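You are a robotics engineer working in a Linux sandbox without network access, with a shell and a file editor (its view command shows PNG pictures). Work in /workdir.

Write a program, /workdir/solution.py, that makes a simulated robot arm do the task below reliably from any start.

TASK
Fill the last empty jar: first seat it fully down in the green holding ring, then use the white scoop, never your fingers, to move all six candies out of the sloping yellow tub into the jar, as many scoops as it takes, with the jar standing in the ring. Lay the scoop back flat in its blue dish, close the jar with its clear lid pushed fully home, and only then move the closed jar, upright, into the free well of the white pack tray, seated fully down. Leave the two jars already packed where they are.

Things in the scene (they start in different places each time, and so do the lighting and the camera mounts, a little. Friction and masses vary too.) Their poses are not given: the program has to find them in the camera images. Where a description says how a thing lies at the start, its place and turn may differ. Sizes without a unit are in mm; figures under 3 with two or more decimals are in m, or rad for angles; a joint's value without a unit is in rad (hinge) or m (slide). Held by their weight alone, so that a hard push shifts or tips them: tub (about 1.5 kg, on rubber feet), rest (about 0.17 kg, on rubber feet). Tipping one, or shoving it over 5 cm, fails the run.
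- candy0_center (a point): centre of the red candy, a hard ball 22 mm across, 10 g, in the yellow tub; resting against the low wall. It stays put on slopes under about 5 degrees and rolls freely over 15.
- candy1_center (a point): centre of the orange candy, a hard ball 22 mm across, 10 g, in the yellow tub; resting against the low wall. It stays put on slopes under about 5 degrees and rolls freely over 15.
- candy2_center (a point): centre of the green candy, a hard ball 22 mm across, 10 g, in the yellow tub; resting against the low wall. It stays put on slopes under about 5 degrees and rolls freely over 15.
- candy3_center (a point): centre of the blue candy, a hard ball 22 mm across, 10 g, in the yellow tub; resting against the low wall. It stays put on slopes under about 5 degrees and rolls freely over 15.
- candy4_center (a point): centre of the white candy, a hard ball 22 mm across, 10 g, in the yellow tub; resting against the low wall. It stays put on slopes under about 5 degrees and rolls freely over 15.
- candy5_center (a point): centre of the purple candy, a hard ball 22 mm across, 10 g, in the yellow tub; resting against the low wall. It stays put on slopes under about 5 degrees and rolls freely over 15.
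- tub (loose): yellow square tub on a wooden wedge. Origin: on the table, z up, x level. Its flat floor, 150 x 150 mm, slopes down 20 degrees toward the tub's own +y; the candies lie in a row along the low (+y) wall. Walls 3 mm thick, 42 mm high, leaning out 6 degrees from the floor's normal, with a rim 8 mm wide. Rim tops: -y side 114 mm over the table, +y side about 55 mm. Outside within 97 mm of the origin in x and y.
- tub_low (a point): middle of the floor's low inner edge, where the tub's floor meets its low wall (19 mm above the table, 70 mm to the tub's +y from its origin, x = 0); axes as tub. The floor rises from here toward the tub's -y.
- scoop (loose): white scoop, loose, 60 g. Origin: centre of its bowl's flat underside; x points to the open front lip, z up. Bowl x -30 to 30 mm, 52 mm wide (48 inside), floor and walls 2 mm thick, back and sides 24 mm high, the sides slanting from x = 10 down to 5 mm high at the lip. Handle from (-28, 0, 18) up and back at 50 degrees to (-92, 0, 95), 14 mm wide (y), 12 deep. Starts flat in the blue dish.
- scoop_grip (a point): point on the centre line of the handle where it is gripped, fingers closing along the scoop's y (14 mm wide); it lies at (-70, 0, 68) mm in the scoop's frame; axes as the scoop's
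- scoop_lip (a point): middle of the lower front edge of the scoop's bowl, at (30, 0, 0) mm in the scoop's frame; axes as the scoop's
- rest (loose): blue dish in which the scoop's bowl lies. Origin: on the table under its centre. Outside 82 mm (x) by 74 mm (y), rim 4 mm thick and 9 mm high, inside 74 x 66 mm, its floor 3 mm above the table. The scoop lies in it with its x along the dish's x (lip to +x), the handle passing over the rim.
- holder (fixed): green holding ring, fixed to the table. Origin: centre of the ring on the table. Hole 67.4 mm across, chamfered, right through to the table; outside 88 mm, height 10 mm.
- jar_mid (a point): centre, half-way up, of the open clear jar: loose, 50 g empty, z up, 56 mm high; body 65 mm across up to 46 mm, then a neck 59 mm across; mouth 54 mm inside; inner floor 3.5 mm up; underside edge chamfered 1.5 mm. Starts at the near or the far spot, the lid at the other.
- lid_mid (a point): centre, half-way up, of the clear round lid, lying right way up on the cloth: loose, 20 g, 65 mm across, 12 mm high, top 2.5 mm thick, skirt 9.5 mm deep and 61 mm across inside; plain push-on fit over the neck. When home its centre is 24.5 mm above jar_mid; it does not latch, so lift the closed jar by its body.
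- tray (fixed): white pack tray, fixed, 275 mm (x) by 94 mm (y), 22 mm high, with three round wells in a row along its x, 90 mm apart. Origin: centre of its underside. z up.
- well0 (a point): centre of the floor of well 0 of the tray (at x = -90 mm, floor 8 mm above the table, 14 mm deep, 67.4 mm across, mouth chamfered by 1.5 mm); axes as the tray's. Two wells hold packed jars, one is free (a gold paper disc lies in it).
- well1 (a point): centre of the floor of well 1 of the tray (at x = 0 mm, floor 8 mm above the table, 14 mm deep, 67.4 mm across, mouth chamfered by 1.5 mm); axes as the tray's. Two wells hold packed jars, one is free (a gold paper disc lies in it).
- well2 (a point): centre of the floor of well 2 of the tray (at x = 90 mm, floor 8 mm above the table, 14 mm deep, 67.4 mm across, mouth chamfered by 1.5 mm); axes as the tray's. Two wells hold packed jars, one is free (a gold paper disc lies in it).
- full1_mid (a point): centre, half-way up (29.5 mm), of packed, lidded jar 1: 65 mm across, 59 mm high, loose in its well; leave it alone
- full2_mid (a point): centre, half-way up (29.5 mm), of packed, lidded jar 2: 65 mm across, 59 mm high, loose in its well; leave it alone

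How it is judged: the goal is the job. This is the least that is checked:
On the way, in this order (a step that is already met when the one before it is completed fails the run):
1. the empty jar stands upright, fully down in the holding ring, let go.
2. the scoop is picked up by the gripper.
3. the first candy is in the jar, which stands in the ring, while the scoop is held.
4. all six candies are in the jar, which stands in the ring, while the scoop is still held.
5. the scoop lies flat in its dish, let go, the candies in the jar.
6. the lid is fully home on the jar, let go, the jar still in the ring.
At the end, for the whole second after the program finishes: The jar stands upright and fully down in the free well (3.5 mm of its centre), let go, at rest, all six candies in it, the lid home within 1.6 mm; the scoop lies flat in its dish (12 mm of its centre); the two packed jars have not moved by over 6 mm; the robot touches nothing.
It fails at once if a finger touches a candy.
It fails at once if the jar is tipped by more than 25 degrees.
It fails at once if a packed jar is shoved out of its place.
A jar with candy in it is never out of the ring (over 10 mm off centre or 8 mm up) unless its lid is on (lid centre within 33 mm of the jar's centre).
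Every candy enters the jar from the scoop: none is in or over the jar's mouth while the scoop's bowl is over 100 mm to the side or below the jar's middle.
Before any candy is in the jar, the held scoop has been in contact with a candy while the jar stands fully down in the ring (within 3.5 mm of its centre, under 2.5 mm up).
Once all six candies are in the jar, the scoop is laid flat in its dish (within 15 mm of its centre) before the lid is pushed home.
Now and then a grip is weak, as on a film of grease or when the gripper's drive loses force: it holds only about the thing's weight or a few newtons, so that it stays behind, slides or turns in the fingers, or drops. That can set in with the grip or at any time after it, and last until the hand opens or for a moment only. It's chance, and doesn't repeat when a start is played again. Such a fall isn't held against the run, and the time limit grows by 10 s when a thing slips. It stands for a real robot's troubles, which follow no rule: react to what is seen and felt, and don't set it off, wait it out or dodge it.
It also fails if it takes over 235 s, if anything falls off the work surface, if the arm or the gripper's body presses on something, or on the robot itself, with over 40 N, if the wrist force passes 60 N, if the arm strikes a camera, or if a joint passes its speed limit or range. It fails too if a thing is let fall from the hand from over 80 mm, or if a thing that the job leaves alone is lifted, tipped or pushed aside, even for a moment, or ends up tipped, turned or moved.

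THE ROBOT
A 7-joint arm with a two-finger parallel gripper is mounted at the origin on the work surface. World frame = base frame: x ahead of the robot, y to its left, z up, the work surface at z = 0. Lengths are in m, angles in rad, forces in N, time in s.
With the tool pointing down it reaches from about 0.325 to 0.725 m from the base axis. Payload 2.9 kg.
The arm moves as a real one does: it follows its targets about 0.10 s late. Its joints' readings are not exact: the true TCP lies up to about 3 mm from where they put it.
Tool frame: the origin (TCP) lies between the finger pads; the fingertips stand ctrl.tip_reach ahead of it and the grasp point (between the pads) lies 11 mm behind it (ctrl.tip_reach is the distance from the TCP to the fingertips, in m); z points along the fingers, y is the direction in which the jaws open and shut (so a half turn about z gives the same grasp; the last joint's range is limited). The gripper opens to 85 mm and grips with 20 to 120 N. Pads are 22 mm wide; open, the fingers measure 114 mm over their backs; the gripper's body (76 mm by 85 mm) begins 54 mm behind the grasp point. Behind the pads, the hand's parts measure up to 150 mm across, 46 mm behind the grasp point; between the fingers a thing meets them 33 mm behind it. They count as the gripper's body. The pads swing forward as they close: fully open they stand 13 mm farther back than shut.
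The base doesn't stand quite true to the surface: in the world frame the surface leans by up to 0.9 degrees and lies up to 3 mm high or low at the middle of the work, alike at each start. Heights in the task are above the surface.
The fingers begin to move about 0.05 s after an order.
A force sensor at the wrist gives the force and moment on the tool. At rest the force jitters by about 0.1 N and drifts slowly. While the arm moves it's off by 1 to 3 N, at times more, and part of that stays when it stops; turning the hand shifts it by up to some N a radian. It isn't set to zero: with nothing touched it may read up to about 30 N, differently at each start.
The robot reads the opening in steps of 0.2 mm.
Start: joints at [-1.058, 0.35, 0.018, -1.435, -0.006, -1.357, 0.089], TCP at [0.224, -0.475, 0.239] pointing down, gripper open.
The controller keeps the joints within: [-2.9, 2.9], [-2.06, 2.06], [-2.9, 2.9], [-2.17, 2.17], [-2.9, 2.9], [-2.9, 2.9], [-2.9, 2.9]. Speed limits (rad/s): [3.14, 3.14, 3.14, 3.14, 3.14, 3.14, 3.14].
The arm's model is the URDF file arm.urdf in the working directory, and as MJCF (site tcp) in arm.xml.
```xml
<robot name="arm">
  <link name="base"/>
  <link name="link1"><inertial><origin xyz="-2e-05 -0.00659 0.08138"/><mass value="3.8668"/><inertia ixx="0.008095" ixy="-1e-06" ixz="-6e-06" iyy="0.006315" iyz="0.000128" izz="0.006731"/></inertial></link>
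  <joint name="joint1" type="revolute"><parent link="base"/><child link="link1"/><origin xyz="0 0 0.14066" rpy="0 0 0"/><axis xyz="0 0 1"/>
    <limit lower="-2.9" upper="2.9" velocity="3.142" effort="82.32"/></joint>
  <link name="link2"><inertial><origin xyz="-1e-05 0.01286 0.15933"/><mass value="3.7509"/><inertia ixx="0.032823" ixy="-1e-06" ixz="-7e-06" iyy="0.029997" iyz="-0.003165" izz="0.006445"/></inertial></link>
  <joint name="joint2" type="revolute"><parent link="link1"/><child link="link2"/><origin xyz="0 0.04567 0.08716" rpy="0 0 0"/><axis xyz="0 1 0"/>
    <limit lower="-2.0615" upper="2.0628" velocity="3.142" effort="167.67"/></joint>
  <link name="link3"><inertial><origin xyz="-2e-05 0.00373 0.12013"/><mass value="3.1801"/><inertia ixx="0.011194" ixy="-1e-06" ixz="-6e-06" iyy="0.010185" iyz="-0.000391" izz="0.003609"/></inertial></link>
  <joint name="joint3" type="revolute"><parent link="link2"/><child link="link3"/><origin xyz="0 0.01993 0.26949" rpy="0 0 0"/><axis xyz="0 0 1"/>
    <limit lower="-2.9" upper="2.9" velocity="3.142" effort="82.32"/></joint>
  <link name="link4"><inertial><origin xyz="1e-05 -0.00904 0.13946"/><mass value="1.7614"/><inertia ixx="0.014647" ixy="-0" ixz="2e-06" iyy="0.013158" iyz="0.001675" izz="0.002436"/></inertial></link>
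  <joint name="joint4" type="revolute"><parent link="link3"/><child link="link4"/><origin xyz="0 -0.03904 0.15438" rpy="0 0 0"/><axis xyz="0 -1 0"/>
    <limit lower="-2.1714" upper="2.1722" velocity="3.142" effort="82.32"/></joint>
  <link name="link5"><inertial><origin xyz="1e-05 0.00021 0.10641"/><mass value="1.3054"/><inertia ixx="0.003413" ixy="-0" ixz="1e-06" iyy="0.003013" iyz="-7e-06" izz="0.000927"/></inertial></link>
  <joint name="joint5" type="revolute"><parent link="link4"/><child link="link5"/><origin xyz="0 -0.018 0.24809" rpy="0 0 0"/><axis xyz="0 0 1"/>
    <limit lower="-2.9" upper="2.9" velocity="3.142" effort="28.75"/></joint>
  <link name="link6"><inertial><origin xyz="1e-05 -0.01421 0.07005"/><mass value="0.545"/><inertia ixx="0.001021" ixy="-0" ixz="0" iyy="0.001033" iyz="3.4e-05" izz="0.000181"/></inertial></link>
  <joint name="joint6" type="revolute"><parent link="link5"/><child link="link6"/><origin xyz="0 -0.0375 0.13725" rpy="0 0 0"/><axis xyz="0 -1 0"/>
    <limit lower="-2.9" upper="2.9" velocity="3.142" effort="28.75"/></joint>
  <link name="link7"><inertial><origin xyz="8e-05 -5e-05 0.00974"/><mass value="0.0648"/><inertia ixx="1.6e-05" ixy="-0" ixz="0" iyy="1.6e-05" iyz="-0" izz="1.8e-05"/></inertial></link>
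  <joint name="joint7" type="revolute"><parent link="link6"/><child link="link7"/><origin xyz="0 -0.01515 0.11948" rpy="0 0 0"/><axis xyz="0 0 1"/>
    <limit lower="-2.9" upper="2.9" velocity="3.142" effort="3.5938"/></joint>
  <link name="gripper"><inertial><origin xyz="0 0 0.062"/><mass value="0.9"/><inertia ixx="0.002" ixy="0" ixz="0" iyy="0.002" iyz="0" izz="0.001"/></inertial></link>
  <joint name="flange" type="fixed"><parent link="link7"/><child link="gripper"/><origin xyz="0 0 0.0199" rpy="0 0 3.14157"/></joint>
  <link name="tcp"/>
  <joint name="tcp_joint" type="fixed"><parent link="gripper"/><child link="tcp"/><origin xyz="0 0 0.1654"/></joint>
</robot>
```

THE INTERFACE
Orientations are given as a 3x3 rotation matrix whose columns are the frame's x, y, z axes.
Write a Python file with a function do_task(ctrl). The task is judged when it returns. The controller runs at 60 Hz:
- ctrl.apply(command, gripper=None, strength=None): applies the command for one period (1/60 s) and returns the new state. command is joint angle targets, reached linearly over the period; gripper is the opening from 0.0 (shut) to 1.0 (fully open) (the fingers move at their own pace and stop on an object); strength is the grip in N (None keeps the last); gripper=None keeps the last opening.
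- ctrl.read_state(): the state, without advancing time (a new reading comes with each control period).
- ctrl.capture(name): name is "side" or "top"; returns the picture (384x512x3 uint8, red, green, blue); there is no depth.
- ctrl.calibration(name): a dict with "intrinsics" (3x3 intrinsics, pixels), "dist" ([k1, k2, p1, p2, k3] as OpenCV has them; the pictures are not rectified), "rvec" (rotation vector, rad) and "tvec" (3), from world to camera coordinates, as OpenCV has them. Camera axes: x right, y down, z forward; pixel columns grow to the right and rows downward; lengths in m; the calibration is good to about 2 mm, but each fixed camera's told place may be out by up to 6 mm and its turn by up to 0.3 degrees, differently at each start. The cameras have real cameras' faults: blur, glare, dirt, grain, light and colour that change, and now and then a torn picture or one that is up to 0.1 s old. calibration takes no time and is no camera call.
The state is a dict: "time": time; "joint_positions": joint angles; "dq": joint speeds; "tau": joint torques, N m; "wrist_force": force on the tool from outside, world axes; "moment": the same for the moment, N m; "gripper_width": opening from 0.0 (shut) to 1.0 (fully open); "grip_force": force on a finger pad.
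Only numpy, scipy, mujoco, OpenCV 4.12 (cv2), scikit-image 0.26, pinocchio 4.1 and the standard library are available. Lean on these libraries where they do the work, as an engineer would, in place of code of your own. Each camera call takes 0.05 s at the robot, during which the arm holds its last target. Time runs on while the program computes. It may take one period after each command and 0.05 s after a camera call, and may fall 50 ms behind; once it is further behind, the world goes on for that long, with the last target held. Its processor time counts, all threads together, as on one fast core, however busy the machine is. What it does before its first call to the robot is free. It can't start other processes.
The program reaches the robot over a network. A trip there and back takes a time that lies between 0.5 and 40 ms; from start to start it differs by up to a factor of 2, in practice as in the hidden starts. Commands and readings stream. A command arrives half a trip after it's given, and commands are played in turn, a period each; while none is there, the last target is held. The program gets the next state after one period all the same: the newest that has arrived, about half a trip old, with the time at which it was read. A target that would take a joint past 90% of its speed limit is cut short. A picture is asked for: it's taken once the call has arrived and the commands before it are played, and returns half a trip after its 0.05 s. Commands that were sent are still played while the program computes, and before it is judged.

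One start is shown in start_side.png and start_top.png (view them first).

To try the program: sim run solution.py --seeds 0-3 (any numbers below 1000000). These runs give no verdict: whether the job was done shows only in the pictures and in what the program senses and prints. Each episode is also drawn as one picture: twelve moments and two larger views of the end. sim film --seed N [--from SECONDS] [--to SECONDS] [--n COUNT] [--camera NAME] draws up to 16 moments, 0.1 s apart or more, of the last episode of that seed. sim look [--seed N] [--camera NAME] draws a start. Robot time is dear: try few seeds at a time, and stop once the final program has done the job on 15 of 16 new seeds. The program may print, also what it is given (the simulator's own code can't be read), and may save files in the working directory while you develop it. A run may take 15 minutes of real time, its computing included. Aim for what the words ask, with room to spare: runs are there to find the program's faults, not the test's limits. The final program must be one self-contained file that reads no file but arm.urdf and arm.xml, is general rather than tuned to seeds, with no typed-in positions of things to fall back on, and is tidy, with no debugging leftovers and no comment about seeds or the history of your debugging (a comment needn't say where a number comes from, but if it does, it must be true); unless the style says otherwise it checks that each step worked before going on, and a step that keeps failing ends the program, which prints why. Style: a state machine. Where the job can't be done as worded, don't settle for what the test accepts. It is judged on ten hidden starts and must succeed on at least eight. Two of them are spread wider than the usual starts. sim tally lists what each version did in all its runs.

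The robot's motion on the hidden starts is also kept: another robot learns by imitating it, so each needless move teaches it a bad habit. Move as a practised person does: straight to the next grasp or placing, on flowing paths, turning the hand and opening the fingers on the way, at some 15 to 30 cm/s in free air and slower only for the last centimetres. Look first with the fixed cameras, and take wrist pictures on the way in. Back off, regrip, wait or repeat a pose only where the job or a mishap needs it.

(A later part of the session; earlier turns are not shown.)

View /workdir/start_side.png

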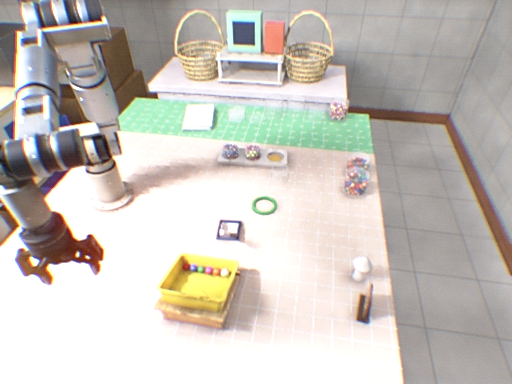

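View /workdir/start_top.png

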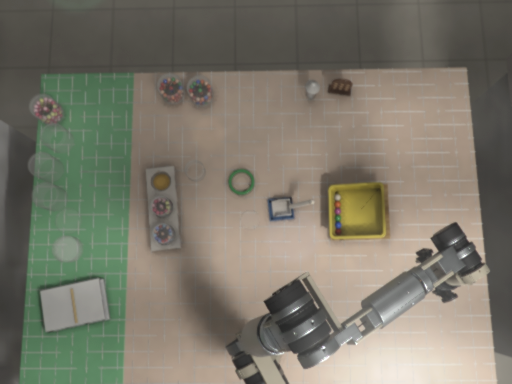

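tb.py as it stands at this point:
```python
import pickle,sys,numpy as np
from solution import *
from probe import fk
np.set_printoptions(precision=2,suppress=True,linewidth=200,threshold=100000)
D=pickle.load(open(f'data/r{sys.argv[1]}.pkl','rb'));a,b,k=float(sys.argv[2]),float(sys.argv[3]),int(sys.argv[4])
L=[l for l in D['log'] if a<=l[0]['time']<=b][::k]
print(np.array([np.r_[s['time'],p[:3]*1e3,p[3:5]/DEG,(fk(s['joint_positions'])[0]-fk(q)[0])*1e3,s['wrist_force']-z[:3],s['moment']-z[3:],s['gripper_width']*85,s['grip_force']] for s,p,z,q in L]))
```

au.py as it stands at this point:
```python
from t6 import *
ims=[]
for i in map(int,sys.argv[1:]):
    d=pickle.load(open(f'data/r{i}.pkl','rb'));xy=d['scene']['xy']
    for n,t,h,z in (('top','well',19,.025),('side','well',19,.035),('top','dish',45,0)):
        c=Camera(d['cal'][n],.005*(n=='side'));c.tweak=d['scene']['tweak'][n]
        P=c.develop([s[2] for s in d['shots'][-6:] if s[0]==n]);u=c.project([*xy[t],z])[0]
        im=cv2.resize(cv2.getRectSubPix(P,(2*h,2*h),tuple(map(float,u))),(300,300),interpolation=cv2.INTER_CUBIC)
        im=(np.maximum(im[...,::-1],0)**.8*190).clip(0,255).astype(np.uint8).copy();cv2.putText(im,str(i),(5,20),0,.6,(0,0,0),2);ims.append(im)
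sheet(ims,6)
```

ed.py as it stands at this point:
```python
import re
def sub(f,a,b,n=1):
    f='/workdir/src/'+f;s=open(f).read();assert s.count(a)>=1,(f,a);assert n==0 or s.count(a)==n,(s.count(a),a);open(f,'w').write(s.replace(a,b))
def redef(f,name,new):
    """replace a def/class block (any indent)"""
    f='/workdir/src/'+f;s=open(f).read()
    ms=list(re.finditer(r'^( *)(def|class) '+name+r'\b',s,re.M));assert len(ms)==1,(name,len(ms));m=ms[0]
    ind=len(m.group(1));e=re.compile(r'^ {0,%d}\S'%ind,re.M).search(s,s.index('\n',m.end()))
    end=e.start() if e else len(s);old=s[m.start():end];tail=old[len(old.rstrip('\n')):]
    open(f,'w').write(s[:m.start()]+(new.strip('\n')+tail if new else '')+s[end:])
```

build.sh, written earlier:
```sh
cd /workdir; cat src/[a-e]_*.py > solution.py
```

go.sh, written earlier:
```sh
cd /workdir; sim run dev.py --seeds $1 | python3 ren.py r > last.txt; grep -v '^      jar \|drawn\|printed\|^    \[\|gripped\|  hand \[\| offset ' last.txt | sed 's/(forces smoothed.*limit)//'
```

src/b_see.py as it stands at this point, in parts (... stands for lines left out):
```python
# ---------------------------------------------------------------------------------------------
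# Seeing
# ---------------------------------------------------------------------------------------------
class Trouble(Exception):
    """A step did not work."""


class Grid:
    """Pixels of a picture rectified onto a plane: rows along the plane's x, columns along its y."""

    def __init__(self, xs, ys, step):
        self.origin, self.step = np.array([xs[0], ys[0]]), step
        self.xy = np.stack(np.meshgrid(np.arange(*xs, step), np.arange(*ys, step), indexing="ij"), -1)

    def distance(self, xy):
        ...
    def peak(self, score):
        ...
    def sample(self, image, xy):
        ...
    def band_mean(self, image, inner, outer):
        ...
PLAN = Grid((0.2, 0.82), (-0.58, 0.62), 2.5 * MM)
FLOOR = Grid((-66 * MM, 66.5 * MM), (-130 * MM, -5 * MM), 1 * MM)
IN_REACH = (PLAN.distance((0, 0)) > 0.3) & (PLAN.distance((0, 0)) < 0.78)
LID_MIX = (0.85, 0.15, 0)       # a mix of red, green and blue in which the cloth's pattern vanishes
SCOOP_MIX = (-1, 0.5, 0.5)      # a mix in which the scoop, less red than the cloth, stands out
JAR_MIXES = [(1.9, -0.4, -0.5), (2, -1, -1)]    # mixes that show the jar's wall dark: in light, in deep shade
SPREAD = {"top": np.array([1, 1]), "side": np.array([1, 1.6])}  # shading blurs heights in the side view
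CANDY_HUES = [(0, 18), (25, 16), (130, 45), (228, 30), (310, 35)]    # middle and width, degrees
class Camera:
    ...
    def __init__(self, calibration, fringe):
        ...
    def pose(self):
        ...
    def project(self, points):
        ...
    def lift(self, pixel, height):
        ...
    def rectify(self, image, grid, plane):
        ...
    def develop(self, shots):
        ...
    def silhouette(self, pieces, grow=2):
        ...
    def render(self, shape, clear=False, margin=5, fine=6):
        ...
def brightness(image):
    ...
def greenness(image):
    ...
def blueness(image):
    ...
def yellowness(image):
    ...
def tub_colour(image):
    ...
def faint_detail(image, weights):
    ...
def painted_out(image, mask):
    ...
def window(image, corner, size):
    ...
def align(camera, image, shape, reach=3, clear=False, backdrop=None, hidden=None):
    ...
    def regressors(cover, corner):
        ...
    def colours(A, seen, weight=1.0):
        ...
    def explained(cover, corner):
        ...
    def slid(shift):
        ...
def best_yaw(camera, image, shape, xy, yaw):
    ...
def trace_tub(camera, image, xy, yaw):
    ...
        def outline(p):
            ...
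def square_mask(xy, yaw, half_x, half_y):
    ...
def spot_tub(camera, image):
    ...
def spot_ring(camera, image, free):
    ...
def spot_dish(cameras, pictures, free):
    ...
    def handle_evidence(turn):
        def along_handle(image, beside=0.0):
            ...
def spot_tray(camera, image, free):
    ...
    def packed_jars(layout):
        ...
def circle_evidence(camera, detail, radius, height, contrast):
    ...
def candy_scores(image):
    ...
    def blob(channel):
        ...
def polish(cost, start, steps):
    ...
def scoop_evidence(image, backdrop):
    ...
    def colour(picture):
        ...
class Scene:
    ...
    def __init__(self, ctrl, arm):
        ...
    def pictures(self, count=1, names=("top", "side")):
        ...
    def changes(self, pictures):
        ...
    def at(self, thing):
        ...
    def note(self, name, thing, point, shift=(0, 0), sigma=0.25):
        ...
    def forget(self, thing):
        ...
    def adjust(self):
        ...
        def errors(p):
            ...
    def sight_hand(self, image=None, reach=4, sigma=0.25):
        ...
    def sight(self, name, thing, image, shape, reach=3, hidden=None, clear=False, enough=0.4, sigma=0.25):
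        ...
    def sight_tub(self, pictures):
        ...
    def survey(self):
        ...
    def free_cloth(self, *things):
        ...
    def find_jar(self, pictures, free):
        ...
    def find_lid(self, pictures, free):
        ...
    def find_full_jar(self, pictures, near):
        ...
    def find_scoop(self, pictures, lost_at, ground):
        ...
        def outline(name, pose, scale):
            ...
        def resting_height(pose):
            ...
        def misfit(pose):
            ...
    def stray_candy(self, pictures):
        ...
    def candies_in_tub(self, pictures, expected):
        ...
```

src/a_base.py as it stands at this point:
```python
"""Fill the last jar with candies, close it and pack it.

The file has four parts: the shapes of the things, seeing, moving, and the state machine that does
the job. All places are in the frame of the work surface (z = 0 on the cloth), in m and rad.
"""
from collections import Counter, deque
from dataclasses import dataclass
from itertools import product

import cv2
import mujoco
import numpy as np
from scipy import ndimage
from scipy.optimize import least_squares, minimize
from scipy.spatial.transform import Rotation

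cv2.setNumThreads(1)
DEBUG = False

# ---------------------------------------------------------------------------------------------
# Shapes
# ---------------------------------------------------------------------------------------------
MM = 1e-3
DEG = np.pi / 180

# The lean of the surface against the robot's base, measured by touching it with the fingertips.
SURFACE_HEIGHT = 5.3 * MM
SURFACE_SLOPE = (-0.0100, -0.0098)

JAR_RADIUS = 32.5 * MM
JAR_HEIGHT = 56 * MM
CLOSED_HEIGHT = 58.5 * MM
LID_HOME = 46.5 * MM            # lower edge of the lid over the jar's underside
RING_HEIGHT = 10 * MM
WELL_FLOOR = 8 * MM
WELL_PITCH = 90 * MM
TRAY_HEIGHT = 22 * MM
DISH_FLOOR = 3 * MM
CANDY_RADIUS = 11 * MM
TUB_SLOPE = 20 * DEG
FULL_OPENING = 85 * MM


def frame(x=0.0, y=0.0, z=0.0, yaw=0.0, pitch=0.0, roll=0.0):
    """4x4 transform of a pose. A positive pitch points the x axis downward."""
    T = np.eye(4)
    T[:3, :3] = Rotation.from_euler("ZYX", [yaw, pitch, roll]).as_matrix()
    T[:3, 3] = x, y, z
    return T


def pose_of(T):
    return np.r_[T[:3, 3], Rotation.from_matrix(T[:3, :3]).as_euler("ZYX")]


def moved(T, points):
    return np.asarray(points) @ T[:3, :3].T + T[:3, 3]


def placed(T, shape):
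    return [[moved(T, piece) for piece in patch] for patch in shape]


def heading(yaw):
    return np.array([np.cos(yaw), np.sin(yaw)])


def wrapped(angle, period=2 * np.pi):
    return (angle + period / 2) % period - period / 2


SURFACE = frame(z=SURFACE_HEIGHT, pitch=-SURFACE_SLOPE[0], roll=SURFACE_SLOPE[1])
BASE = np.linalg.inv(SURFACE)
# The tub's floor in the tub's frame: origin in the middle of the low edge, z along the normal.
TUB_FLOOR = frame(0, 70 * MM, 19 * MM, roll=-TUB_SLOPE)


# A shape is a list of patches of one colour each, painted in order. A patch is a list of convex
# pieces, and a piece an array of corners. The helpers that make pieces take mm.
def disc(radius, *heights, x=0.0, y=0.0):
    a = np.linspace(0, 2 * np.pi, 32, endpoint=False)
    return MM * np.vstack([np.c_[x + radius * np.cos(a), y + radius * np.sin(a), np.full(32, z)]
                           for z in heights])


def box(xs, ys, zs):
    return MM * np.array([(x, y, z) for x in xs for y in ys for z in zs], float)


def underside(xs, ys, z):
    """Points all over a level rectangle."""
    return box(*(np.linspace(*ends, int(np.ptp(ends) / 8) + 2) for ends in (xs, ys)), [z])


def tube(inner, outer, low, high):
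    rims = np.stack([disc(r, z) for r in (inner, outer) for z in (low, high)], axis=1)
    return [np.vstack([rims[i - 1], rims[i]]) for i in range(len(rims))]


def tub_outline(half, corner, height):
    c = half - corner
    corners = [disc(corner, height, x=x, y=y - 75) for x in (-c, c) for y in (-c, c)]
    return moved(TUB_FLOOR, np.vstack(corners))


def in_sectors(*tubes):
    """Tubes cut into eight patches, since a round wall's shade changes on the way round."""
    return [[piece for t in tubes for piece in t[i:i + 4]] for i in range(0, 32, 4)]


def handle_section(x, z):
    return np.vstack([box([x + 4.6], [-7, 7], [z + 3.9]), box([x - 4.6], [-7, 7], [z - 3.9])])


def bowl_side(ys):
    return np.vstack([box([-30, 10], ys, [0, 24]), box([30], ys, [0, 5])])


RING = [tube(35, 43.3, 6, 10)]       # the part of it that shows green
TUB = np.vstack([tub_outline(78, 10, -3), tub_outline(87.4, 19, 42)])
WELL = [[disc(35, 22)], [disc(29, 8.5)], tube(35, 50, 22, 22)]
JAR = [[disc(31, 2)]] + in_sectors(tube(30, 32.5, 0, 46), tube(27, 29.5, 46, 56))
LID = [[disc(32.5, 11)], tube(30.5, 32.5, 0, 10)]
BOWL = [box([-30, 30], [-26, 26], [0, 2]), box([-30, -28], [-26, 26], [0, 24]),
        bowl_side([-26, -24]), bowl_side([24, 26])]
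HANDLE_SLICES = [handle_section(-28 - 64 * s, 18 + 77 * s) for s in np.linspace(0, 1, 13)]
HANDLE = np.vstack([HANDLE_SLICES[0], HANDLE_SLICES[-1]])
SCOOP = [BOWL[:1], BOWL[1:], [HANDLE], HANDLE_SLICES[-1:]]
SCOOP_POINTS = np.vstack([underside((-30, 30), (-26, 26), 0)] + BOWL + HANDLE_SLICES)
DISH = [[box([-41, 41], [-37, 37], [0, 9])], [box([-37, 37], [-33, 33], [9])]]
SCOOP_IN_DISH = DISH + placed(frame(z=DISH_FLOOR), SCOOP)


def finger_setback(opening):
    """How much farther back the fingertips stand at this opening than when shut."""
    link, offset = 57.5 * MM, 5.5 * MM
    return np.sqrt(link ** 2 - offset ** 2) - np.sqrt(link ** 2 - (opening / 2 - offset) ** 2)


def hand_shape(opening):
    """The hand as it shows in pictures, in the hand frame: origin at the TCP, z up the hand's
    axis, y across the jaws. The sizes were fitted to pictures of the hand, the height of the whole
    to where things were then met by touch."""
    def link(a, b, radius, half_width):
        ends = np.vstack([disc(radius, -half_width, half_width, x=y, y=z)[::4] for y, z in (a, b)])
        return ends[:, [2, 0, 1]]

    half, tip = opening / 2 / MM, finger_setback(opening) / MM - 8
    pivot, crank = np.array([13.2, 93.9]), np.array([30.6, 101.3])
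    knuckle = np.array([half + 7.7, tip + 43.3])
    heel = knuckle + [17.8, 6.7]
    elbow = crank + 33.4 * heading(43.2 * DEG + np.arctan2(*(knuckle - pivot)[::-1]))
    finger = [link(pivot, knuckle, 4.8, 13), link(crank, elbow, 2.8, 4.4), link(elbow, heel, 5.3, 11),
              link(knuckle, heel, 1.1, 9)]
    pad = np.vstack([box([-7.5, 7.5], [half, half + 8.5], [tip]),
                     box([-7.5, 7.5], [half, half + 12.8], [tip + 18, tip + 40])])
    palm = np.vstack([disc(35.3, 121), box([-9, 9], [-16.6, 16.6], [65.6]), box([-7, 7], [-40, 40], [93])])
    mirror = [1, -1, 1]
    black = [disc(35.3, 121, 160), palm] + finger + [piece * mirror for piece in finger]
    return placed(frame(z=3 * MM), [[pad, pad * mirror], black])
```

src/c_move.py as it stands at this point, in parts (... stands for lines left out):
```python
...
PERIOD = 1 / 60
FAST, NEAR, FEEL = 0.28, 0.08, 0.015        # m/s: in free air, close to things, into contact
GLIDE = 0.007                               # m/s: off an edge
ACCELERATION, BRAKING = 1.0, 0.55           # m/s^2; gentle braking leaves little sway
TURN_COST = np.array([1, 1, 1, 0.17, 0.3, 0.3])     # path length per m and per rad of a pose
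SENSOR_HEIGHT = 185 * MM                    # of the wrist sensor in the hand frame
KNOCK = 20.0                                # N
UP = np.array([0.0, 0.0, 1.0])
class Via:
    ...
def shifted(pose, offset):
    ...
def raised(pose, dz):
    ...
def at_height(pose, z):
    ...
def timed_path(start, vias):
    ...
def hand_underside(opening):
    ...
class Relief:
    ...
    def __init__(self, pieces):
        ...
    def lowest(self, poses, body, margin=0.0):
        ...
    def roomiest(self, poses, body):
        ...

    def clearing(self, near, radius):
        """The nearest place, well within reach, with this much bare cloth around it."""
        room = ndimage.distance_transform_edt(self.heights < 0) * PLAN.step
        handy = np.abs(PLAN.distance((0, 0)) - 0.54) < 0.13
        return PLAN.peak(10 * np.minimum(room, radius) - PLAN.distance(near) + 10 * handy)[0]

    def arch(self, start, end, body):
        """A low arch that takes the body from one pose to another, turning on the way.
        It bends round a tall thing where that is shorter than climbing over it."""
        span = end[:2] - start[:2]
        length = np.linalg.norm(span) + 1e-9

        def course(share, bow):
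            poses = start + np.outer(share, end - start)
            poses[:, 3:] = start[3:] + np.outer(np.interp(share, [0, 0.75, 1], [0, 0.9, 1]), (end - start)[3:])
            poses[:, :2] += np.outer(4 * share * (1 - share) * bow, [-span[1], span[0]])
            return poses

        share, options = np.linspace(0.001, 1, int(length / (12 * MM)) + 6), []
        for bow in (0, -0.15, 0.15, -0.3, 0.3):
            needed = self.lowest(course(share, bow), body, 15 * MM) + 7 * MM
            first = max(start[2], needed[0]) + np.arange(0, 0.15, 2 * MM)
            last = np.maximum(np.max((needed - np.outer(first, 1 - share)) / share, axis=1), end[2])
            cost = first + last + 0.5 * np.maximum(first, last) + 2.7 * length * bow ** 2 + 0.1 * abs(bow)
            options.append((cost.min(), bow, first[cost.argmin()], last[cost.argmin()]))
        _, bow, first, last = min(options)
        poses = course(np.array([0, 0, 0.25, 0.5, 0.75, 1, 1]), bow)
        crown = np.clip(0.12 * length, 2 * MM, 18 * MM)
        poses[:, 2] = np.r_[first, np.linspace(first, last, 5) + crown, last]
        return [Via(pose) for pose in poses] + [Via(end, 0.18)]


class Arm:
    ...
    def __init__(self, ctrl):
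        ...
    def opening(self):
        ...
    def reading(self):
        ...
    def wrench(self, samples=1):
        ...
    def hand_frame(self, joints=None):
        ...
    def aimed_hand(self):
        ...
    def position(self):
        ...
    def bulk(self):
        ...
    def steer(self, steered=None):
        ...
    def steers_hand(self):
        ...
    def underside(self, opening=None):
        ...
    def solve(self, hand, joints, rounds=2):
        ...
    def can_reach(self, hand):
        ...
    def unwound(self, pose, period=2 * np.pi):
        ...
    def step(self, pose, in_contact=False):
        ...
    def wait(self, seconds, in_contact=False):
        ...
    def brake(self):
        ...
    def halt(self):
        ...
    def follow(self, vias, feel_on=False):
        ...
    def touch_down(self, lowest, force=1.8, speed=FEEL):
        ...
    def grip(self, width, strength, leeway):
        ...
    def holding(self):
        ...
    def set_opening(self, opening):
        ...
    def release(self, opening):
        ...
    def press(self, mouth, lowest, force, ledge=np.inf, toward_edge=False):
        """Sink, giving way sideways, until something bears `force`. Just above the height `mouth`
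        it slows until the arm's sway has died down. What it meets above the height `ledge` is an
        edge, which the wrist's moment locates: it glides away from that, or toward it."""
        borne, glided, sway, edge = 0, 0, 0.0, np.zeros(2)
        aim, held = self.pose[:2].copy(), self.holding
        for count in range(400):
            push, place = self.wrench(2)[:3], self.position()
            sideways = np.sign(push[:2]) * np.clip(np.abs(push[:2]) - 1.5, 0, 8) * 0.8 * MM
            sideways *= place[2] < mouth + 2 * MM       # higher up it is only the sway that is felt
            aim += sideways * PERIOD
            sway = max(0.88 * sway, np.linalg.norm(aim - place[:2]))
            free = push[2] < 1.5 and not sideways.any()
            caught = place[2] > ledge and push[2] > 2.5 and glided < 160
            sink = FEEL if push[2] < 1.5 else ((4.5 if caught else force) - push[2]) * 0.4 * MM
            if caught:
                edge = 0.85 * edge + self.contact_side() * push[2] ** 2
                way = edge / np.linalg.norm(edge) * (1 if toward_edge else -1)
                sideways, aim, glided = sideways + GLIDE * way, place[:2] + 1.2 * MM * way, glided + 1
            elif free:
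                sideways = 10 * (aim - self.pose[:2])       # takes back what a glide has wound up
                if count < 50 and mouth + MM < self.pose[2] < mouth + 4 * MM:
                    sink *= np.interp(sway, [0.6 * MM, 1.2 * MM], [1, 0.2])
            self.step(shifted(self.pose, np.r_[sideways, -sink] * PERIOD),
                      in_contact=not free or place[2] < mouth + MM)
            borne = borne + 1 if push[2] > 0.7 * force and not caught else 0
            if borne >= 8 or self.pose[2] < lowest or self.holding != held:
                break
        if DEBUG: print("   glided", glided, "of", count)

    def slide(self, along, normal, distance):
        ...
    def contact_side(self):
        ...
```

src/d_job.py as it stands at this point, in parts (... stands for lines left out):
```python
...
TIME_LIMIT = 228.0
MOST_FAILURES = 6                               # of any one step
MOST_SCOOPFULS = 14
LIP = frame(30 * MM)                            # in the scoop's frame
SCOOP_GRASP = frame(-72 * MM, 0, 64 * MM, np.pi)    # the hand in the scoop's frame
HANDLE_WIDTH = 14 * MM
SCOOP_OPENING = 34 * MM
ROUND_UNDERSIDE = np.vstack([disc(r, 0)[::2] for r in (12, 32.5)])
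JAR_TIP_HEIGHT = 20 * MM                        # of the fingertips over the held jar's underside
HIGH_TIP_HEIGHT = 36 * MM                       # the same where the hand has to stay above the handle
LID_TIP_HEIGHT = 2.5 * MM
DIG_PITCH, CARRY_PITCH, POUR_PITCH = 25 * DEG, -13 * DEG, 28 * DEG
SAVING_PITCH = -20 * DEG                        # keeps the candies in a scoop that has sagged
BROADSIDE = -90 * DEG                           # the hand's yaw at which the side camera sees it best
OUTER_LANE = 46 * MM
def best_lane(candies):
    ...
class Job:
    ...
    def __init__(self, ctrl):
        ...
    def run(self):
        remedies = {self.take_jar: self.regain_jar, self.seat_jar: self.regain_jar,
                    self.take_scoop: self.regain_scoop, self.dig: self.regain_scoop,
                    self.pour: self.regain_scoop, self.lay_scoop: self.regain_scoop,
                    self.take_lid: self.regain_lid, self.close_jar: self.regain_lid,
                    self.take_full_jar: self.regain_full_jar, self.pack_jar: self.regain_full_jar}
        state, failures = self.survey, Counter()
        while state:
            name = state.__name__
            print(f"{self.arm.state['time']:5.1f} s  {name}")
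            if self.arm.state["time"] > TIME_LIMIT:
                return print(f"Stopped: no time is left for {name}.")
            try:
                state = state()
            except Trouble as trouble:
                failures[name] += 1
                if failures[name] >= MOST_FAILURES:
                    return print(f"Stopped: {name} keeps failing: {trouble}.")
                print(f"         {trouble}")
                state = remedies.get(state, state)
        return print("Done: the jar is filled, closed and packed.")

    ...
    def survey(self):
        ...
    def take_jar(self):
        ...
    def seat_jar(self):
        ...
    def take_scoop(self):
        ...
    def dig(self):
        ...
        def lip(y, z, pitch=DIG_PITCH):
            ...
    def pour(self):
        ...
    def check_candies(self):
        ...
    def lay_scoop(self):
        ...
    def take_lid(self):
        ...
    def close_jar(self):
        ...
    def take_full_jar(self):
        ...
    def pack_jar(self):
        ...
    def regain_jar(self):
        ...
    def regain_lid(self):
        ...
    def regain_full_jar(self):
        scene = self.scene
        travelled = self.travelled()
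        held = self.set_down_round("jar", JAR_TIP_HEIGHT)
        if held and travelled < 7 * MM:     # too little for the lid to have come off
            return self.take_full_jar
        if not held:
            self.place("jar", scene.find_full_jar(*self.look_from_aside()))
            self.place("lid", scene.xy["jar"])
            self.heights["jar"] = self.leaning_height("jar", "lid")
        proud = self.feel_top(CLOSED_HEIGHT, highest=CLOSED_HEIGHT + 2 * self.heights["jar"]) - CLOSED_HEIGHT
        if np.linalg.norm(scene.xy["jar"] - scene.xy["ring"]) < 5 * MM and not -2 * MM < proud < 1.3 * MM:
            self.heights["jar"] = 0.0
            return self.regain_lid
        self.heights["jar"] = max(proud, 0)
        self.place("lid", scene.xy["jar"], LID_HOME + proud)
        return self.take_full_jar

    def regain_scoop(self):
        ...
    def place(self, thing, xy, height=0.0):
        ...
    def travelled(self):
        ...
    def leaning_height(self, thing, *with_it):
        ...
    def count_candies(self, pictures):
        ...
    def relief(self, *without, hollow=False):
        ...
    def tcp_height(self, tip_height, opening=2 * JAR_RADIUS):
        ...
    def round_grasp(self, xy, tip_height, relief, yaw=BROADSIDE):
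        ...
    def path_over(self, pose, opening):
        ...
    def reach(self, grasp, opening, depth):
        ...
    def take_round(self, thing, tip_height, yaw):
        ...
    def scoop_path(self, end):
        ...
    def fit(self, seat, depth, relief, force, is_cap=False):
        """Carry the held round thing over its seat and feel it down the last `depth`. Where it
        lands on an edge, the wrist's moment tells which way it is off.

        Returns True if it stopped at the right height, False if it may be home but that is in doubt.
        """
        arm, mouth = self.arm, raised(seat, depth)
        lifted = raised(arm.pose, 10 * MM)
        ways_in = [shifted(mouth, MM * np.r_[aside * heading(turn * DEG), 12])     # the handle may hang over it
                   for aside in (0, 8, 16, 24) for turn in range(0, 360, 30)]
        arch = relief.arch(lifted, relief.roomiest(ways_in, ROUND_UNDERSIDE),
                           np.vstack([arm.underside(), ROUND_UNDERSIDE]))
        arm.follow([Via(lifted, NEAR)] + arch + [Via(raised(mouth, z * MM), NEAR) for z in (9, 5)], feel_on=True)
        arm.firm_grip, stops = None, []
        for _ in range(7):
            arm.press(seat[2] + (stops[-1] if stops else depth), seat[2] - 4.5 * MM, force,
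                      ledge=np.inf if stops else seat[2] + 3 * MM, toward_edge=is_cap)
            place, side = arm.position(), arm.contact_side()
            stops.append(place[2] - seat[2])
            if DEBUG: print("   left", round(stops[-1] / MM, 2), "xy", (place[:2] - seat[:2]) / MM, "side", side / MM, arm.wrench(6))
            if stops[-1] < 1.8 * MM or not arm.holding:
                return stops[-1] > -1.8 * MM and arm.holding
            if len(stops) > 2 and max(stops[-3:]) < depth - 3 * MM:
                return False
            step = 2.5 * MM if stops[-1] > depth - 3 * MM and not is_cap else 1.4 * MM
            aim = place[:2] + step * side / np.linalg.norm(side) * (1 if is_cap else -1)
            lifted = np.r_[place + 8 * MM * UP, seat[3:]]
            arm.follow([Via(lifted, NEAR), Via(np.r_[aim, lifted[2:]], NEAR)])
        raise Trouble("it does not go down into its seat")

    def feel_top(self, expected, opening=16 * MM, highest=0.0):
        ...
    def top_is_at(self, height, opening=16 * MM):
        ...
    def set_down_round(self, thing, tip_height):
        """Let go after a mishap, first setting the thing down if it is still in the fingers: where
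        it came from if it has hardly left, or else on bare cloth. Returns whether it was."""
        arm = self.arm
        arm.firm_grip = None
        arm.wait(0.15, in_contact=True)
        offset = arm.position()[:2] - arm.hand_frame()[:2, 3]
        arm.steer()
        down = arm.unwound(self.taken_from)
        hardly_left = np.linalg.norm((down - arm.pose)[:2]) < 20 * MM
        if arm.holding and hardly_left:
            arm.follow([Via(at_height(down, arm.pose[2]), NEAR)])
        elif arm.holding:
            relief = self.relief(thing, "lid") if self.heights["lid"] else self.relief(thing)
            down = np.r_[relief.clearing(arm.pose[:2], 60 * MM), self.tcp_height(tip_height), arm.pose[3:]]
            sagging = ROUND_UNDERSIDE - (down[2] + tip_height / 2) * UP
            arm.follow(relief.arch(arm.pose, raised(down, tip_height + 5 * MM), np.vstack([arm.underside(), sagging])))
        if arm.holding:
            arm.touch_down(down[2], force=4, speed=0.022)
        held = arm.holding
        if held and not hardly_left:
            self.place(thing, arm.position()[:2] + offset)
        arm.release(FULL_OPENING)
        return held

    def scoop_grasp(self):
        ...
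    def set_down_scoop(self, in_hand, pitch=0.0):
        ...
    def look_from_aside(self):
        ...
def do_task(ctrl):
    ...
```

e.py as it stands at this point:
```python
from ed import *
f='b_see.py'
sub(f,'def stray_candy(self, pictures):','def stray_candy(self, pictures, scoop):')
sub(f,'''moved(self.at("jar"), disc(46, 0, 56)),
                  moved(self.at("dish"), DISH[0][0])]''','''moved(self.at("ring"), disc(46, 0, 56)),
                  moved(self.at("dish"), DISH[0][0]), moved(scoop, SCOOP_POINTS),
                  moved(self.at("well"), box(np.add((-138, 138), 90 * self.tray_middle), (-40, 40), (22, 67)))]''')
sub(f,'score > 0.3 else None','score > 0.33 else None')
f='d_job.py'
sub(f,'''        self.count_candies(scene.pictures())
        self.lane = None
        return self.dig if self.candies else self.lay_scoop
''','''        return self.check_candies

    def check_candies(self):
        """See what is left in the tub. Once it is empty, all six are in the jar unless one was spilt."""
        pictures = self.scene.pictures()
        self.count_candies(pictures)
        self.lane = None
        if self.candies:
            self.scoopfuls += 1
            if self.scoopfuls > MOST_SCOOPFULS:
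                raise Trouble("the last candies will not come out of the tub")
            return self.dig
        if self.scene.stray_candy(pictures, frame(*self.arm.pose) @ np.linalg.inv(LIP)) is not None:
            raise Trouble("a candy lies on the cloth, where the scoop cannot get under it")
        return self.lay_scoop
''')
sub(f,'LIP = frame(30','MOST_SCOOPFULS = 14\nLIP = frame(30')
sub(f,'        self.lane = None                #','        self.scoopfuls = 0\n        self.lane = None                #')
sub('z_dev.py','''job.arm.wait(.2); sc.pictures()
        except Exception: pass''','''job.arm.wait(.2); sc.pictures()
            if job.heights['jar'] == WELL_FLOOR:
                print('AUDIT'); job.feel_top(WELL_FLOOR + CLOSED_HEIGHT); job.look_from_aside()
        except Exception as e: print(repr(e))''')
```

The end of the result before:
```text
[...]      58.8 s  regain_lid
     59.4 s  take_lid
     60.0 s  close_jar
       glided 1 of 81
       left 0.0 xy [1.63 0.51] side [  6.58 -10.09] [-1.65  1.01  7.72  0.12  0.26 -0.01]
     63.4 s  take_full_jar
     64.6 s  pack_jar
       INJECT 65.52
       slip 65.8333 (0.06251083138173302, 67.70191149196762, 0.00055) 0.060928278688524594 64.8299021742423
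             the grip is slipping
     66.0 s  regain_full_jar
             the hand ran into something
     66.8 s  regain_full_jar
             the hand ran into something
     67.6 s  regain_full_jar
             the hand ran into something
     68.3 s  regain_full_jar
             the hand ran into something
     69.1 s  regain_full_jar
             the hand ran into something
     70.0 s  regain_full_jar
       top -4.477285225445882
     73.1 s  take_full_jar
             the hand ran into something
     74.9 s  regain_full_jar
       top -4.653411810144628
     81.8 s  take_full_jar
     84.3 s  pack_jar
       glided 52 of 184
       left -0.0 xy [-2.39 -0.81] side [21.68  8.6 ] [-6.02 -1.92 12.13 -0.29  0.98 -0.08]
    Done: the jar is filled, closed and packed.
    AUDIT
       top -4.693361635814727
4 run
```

```bash
cd /workdir && export OMP_NUM_THREADS=1 OPENBLAS_NUM_THREADS=1; python3 tb.py 33 65.4 68.4 5; python3 au.py 24 28 29 33;  sim film --seed 33 --from 65.4 --to 76 --n 16
```

```text
[[ 65.4  593.87 -72.09  37.43 -74.3    0.     2.99 -22.89  -0.09   0.89  -0.6   -0.5   -0.01   0.02  -0.01  62.51  67.19]
 [ 65.48 593.8  -55.32  38.28 -68.83   0.     2.8  -23.14   0.28   0.88   0.92   1.05   0.02   0.04  -0.    62.51  67.22]
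 [ 65.57 593.73 -38.56  39.12 -63.37   0.     2.47 -22.72   0.31   1.24   1.34   1.27   0.03   0.03   0.    62.51  67.23]
 [ 65.65 593.66 -21.79  39.97 -57.91   0.     2.44 -22.61   0.58  -1.39   0.55   0.63   0.01   0.02   0.    66.78   0.  ]
 [ 65.73 593.59  -5.03  40.81 -52.45   0.     2.52 -22.48   0.67  -1.11   0.19  -0.79   0.     0.02   0.    60.93  64.83]
 [ 65.82 593.52  11.74  41.66 -46.99   0.     2.8  -22.37   0.72  -0.83   0.95   1.35  -0.     0.01   0.    60.93  64.82]
 [ 65.9  593.46  24.57  42.31 -42.8    0.     3.27 -18.31   0.88   0.24   1.3    0.03   0.     0.    -0.01  60.93  64.84]
 [ 65.98 593.45  27.16  42.44 -41.96   0.     3.01  -4.84   0.98  -0.79   0.08   1.24   0.    -0.01   0.    60.93  64.85]
 [ 66.07 593.45  27.16  42.44 -41.96   0.     2.13   7.02   0.95   0.21   3.04   0.62   0.17   0.     0.    60.93  64.85]
 [ 66.15 593.45  27.16  64.58 -41.96   0.     1.46   3.85   1.17   0.3    0.06   0.17  -0.01   0.02  -0.    60.93  64.85]
 [ 66.23 593.43  27.17  65.32 -41.96   0.     0.73   0.38   0.51   0.76   0.4    0.18  -0.     0.    -0.    60.93  64.85]
 [ 66.32 593.24  27.23  62.55 -41.96   0.     0.25  -3.3    3.44   0.59  -0.09   0.58   0.     0.02   0.    60.93  64.85]
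 [ 66.4  592.92  27.35  56.43 -41.96   0.     0.3   -4.66   9.76  -0.26  -0.25   1.34  -0.04   0.01   0.    60.93  64.85]
 [ 66.48 592.6   27.47  50.32 -41.96   0.     1.96  -2.4   12.13   1.25   0.74   1.     0.    -0.02  -0.    60.93  64.85]
 [ 66.57 592.5   27.5   47.29 -41.96   0.     2.87  -1.69  11.24  -3.71   0.93  19.55  -0.33   0.7   -0.12  60.93  67.02]
 [ 66.65 595.57  25.64  57.6  -41.96   0.     0.36   0.75  -0.75  -1.53  -1.11  20.95  -0.72   0.34  -0.09  60.93  67.34]
 [ 66.73 595.57  25.64  57.6  -41.96   0.     0.62   4.07   0.45   1.1   -0.38   8.3   -0.19  -0.18   0.02  60.93  65.83]
 [ 66.82 595.57  25.64  57.6  -41.96   0.     0.23   2.73   1.13   1.26  -0.54   5.18  -0.19  -0.17   0.04  60.93  65.59]
 [ 66.9  595.57  25.64  57.6  -41.96   0.     0.36   0.29   1.37   1.4    0.56   5.66   0.08  -0.16   0.03  60.93  65.63]
 [ 66.98 595.57  25.64  57.74 -41.96   0.     0.51  -0.97   1.49   0.85   0.49   5.84   0.06  -0.12   0.02  60.93  65.64]
 [ 67.07 595.55  25.62  58.62 -41.96   0.     0.5   -1.03   0.74   0.96  -0.1    4.53  -0.05  -0.17   0.03  60.93  65.56]
 [ 67.15 595.38  25.43  55.97 -41.96   0.     0.73  -0.82   3.51   0.88  -0.05   3.92  -0.04  -0.17   0.04  60.93  65.46]
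 [ 67.23 595.14  25.15  51.19 -41.96   0.     0.99  -0.51   7.99   0.72   0.74   7.87  -0.    -0.09   0.02  60.93  65.93]
 [ 67.32 595.    25.    47.66 -41.96   0.     1.88  -0.38  10.37  -1.96   1.19  17.72  -0.15   0.38  -0.08  60.93  67.04]
 [ 67.4  597.48  24.54  57.37 -41.96   0.     0.46   0.71  -0.32  -3.38   0.21  22.87  -0.62   0.63  -0.12  60.93  67.74]
 [ 67.48 597.48  24.54  57.37 -41.96   0.     0.88   1.59   0.37   0.44   0.19  10.19  -0.23  -0.09   0.01  60.93  66.22]
 [ 67.57 597.48  24.54  57.37 -41.96   0.     0.49   0.11   1.11   1.11  -1.19   6.53  -0.24  -0.22   0.06  60.93  65.87]
 [ 67.65 597.48  24.54  57.37 -41.96   0.     0.56  -0.61   1.34   1.73  -0.36   8.39  -0.04  -0.27   0.06  60.93  66.04]
 [ 67.73 597.48  24.54  57.44 -41.96   0.     0.58  -0.75   1.31   1.62   0.57   8.79   0.04  -0.24   0.05  60.93  66.11]
 [ 67.82 597.48  24.54  58.23 -41.96   0.     0.52  -0.71   0.55   1.83  -0.2    8.27  -0.1   -0.27   0.06  60.93  66.05]
 [ 67.9  597.48  24.66  56.58 -41.96   0.     0.52  -0.84   2.26   1.73  -0.06   7.6   -0.05  -0.27   0.06  60.93  65.93]
 [ 67.98 597.49  24.86  51.93 -41.96   0.     0.55  -0.99   6.95   1.93  -0.22   7.37  -0.07  -0.28   0.06  60.93  65.92]
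 [ 68.07 597.5   25.    48.03 -41.96   0.     0.9   -1.06  10.09  -2.21   1.05  16.8   -0.18   0.5   -0.09  60.93  67.12]
 [ 68.15 600.02  23.29  57.35 -41.96   0.     0.31   0.32  -0.19  -1.68   0.47  22.5   -0.47   0.45  -0.11  60.93  67.77]
 [ 68.23 600.02  23.29  57.35 -41.96   0.     0.89   1.73   0.18   0.94  -1.26  12.73  -0.35  -0.18   0.01  60.93  66.51]
 [ 68.32 600.02  23.29  57.35 -41.96   0.     0.66   0.88   1.11   2.13  -0.68   5.29  -0.08  -0.44   0.09  60.93  65.82]
 [ 68.4  600.02  23.29  57.35 -41.96   0.     0.6   -0.02   1.38   2.63  -0.22   6.81   0.02  -0.41   0.08  60.93  65.99]]
picture: /workdir/pics/part_3_33.png
```

View /workdir/pics/b.png

View /workdir/pics/part_3_33.png

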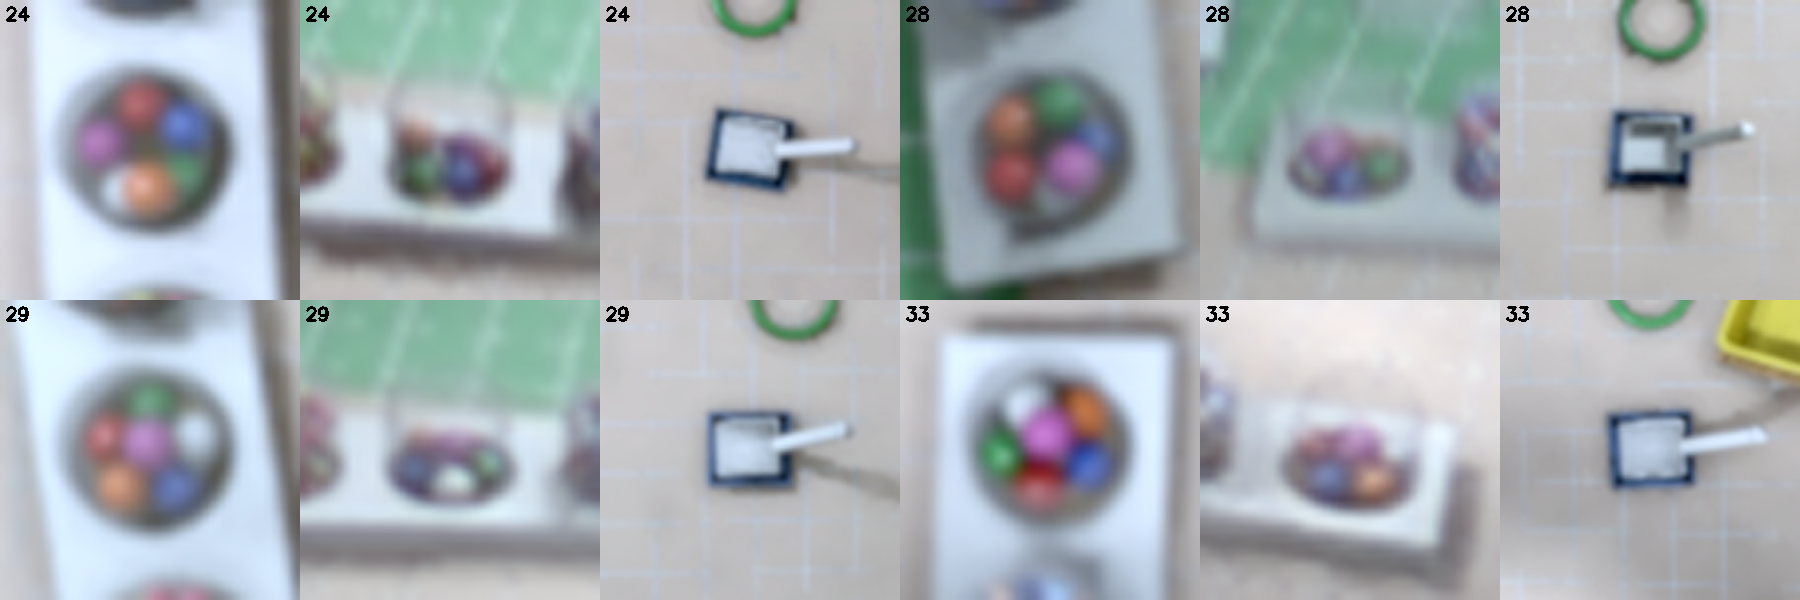

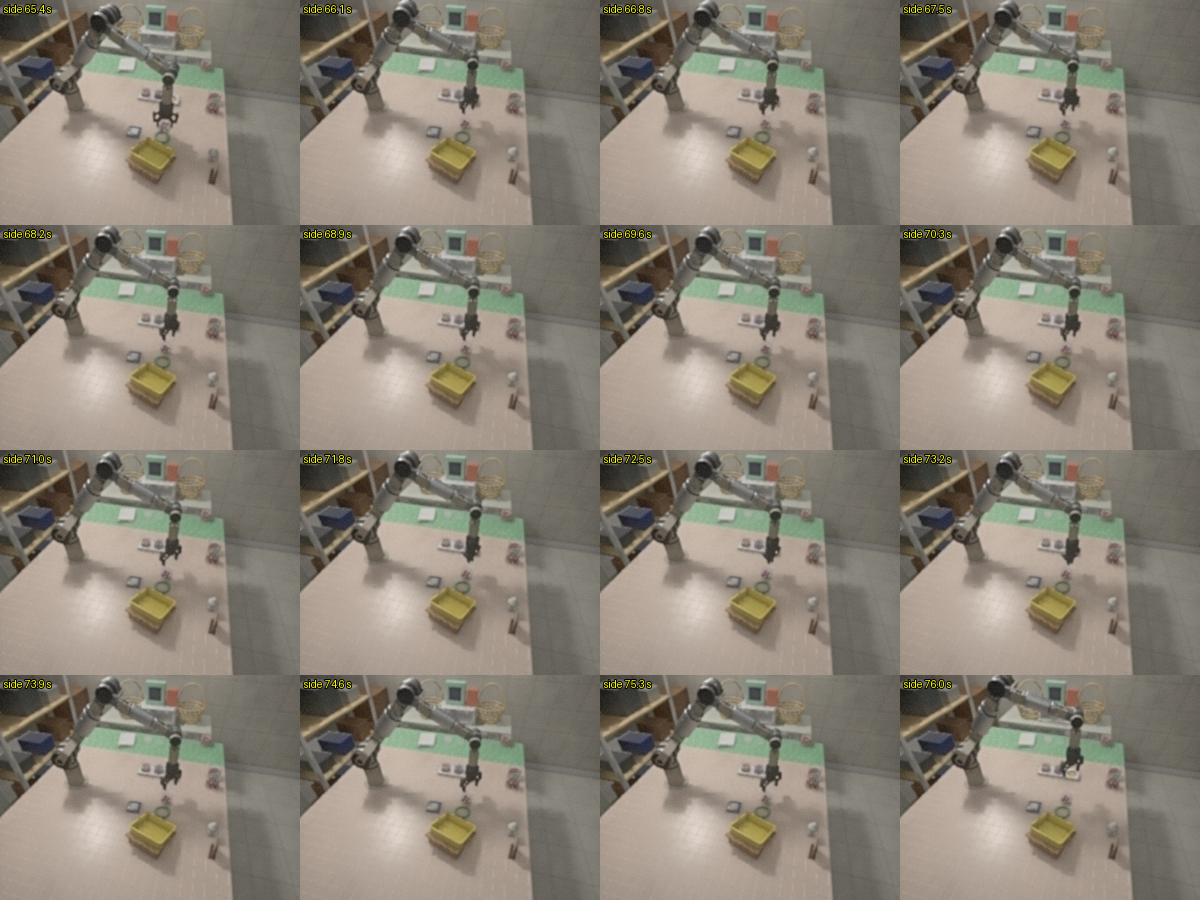

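```bash
cd /workdir && export OMP_NUM_THREADS=1 OPENBLAS_NUM_THREADS=1; cat > e1.py <<'E'
from ed import *
sub('b_see.py','''class Trouble(Exception):
    """A step did not work."""


''','')
sub('a_base.py','''DEBUG = False

''','''DEBUG = False


class Trouble(Exception):
    """A step did not work."""


class Defeat(Exception):
    """The job can no longer be done as it was asked."""


''')
f='c_move.py'
sub(f,'def arch(self, start, end, body):','def arch(self, start, end, body, crown=18 * MM):')
sub(f,'crown = np.clip(0.12 * length, 2 * MM, 18 * MM)','crown = np.clip(0.12 * length, 2 * MM, crown)')
sub(f,'np.clip(np.abs(push[:2]) - 1.5, 0, 8)','np.clip(np.abs(push[:2]) - 1.5, 0, 12)')
f='d_job.py'
sub(f,'''                           np.vstack([arm.underside(), ROUND_UNDERSIDE]))
''','''                           np.vstack([arm.underside(), ROUND_UNDERSIDE]), crown=8 * MM)
''')
sub(f,'''            except Trouble as trouble:
''','''            except Defeat as defeat:
                return print(f"Stopped in {name}: {defeat}.")
            except Trouble as trouble:
''')
sub(f,'raise Trouble("the last candies will','raise Defeat("the last candies will')
sub(f,'''        self.heights["jar"] = max(proud, 0)
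''','''        if proud < -2 * MM:
            raise Defeat("the jar has lost its lid outside the ring")
        self.heights["jar"] = max(proud, 0)
''')
sub(f,'''            sagging = ROUND_UNDERSIDE - (down[2] + tip_height / 2) * UP
            arm.follow(relief.arch(arm.pose, raised(down, tip_height + 5 * MM), np.vstack([arm.underside(), sagging])))
''','''            sag = min(CLOSED_HEIGHT - tip_height if thing == "jar" else 20 * MM, arm.pose[2] - down[2])
            hanging = np.vstack([arm.underside(), ROUND_UNDERSIDE - (down[2] + sag / 2) * UP])
            arm.follow(relief.arch(arm.pose, raised(down, sag), hanging))
''')
E
python3 e1.py && sh build.sh; echo '{}' > faults.json; sh go.sh 60,35,32,47; grep ' lane \|stray' last.txt
```

```text
seed 60: ran (61.85 s, 1.15 s of it while the program computed)
  peaks : {'wrist_N': 12.55, 'joint_speed': 0.72}
      0.6 s  take_jar
      5.2 s  seat_jar
       left -0.06 xy [ 0.51 -0.23] side [-0.97 -5.18] [-2.02  1.11 11.25  0.19  0.43 -0.  ]
      8.3 s  take_scoop
     37.3 s  lay_scoop
       laid [-0.26 -0.01  0.1 ]
     40.5 s  take_lid
     43.7 s  close_jar
       left 0.1 xy [ 0.04 -0.03] side [16.11 -4.6 ] [-1.01  1.05  9.15  0.17  0.04 -0.  ]
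     47.4 s  take_full_jar
     48.6 s  pack_jar
       glided 25 of 143
       left -0.02 xy [3.13 3.29] side [-1.73 -5.46] [-0.97 -0.73 10.09 -0.2   0.21 -0.04]
    Done: the jar is filled, closed and packed.
    AUDIT
       top -0.16140871663823664
seed 35: ran (61.24 s, 1.35 s of it while the program computed)
  peaks : {'wrist_N': 11.2, 'joint_speed': 0.5}
      0.5 s  take_jar
      5.4 s  seat_jar
       left -0.03 xy [ 0.15 -0.14] side [20.53 -7.64] [-0.86  0.74 11.13  0.07 -0.05 -0.  ]
      9.3 s  take_scoop
     36.0 s  lay_scoop
       laid [-0.17  0.12  0.09]
     39.6 s  take_lid
     42.4 s  close_jar
       left 0.04 xy [ 0.36 -0.11] side [ 1.78 -2.42] [-2.28  1.01 10.22  0.17  0.41 -0.  ]
     45.8 s  take_full_jar
     47.0 s  pack_jar
       glided 35 of 176
       left 0.01 xy [3.73 0.21] side [-1.35  9.2 ] [-0.34 -0.16  7.4   0.04  0.08 -0.03]
    Done: the jar is filled, closed and packed.
    AUDIT
       top -0.17239006640351606
seed 32: ran (86.08 s, 6.12 s of it while the program computed)
  peaks : {'wrist_N': 9.04, 'joint_speed': 0.28}
      0.6 s  take_jar
      5.0 s  seat_jar
       left -0.0 xy [ 0.5 -0.2] side [ 2.11 -7.82] [-1.82  0.82  8.21  0.07  0.36 -0.01]
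      8.3 s  take_scoop
             the scoop does not meet the tub's wall
     34.9 s  regain_scoop
       scoop [ 548.01 -189.56   46.04  141.96   46.78   -0.76] -230.10966426991686 46.12107592425305
     42.7 s  take_scoop
       grasp [-66.58   7.07  68.54 118.34 -29.5  -47.61] False 20
             the fingers closed to 6 mm, not 14 mm
     46.5 s  regain_scoop
       scoop [ 547.71 -189.2    46.35  147.06   47.07   -1.38] -223.0760734289332 46.35074811266927
     50.0 s  take_scoop
       grasp [-66.58   7.07  68.54 118.34 -29.5  -47.61] False 20
             the fingers closed to 6 mm, not 14 mm
     54.3 s  regain_scoop
       scoop [ 546.9  -189.53   46.13  146.74   47.     -0.99] -201.77440891909498 46.240445612894774
     57.8 s  take_scoop
       grasp [-66.58   7.07  68.54 118.34 -29.5  -47.61] False 20
             the fingers closed to 6 mm, not 14 mm
     61.6 s  regain_scoop
       scoop [ 546.72 -189.37   46.54  146.23   46.77   -2.6 ] -220.56365878268517 46.536168238942714
     65.0 s  take_scoop
       grasp [-66.58   7.07  68.54 118.34 -29.5  -47.61] False 19
             the fingers closed to 6 mm, not 14 mm
     69.1 s  regain_scoop
       scoop [ 548.03 -188.68   46.    145.76   46.6    -0.46] -243.33692930770573 45.99820494616072
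     72.5 s  take_scoop
       grasp [-66.58   7.07  68.54 118.34 -29.5  -47.61] False 20
             the fingers closed to 6 mm, not 14 mm
     76.6 s  regain_scoop
       scoop [ 547.42 -189.87   45.61  138.03   46.06   -0.02] -222.0435859931802 45.72637014257567
     80.1 s  take_scoop
       grasp [-66.58   7.07  68.54 118.34 -29.5  -47.61] False 20
    Stopped: take_scoop keeps failing: the fingers closed to 6 mm, not 14 mm.
seed 47: ran (64.47 s, 1.07 s of it while the program computed)
  peaks : {'wrist_N': 17.48, 'joint_speed': 0.41}
      0.6 s  take_jar
      5.2 s  seat_jar
       left -0.01 xy [ 0.52 -0.17] side [24.26 -5.18] [-1.95  0.49  8.02  0.05  0.21 -0.  ]
      8.9 s  take_scoop
     39.9 s  lay_scoop
       laid [ 0.34 -0.55  1.9 ]
     43.1 s  take_lid
     46.0 s  close_jar
       left 0.08 xy [ 0.11 -0.31] side [17.78 -6.5 ] [-1.11  0.8   7.66  0.11  0.08 -0.01]
     49.5 s  take_full_jar
     50.7 s  pack_jar
       glided 52 of 189
       left 0.03 xy [-3.18 -2.66] side [12.46 21.  ] [-2.44 -0.82 11.41  0.06  0.37  0.04]
    Done: the jar is filled, closed and packed.
    AUDIT
       top -0.1516599012798825
4 run
       lane 45 stop -4.4 floor -1.3 [ 1.17 -1.52  1.16 -0.51 -0.29  0.05]
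       lane -5 stop -0.9 floor 1.4 [ 0.79 -1.86 -0.07 -0.42 -0.22  0.04]
       lane -46 stop -1.2 floor 0.0 [ 0.9  -2.02  0.09 -0.55 -0.26  0.03]
       stray [0.21 0.22] 0.055739075
       lane 46 stop -2.5 floor -0.4 [ 1.13 -1.57  0.24 -0.43 -0.32 -0.01]
       lane -5 stop -2.3 floor 0.3 [ 1.41 -1.64  0.43 -0.49 -0.32 -0.02]
       lane -46 stop -2.1 floor 0.2 [ 0.69 -1.74  0.63 -0.35 -0.24 -0.02]
       stray [ 0.3  -0.55] 0.0007122851
       lane 46 stop 4.6 floor -1.8 [-1.32 -1.61  3.59 -0.55  0.34  0.05]
       lane -9 stop 5.0 floor 0.3 [-0.87 -1.9   4.96 -0.68  0.4  -0.02]
       lane 45 stop 0.8 floor -2.1 [-0.78 -1.78  1.13 -0.45  0.3   0.05]
       lane -4 stop 1.0 floor 0.1 [-1.12 -1.64  1.36 -0.48  0.34  0.04]
       lane -46 stop 1.0 floor -0.1 [-1.25 -1.48  0.92 -0.37  0.25  0.04]
       stray [0.23 0.27] 0.09483001
```

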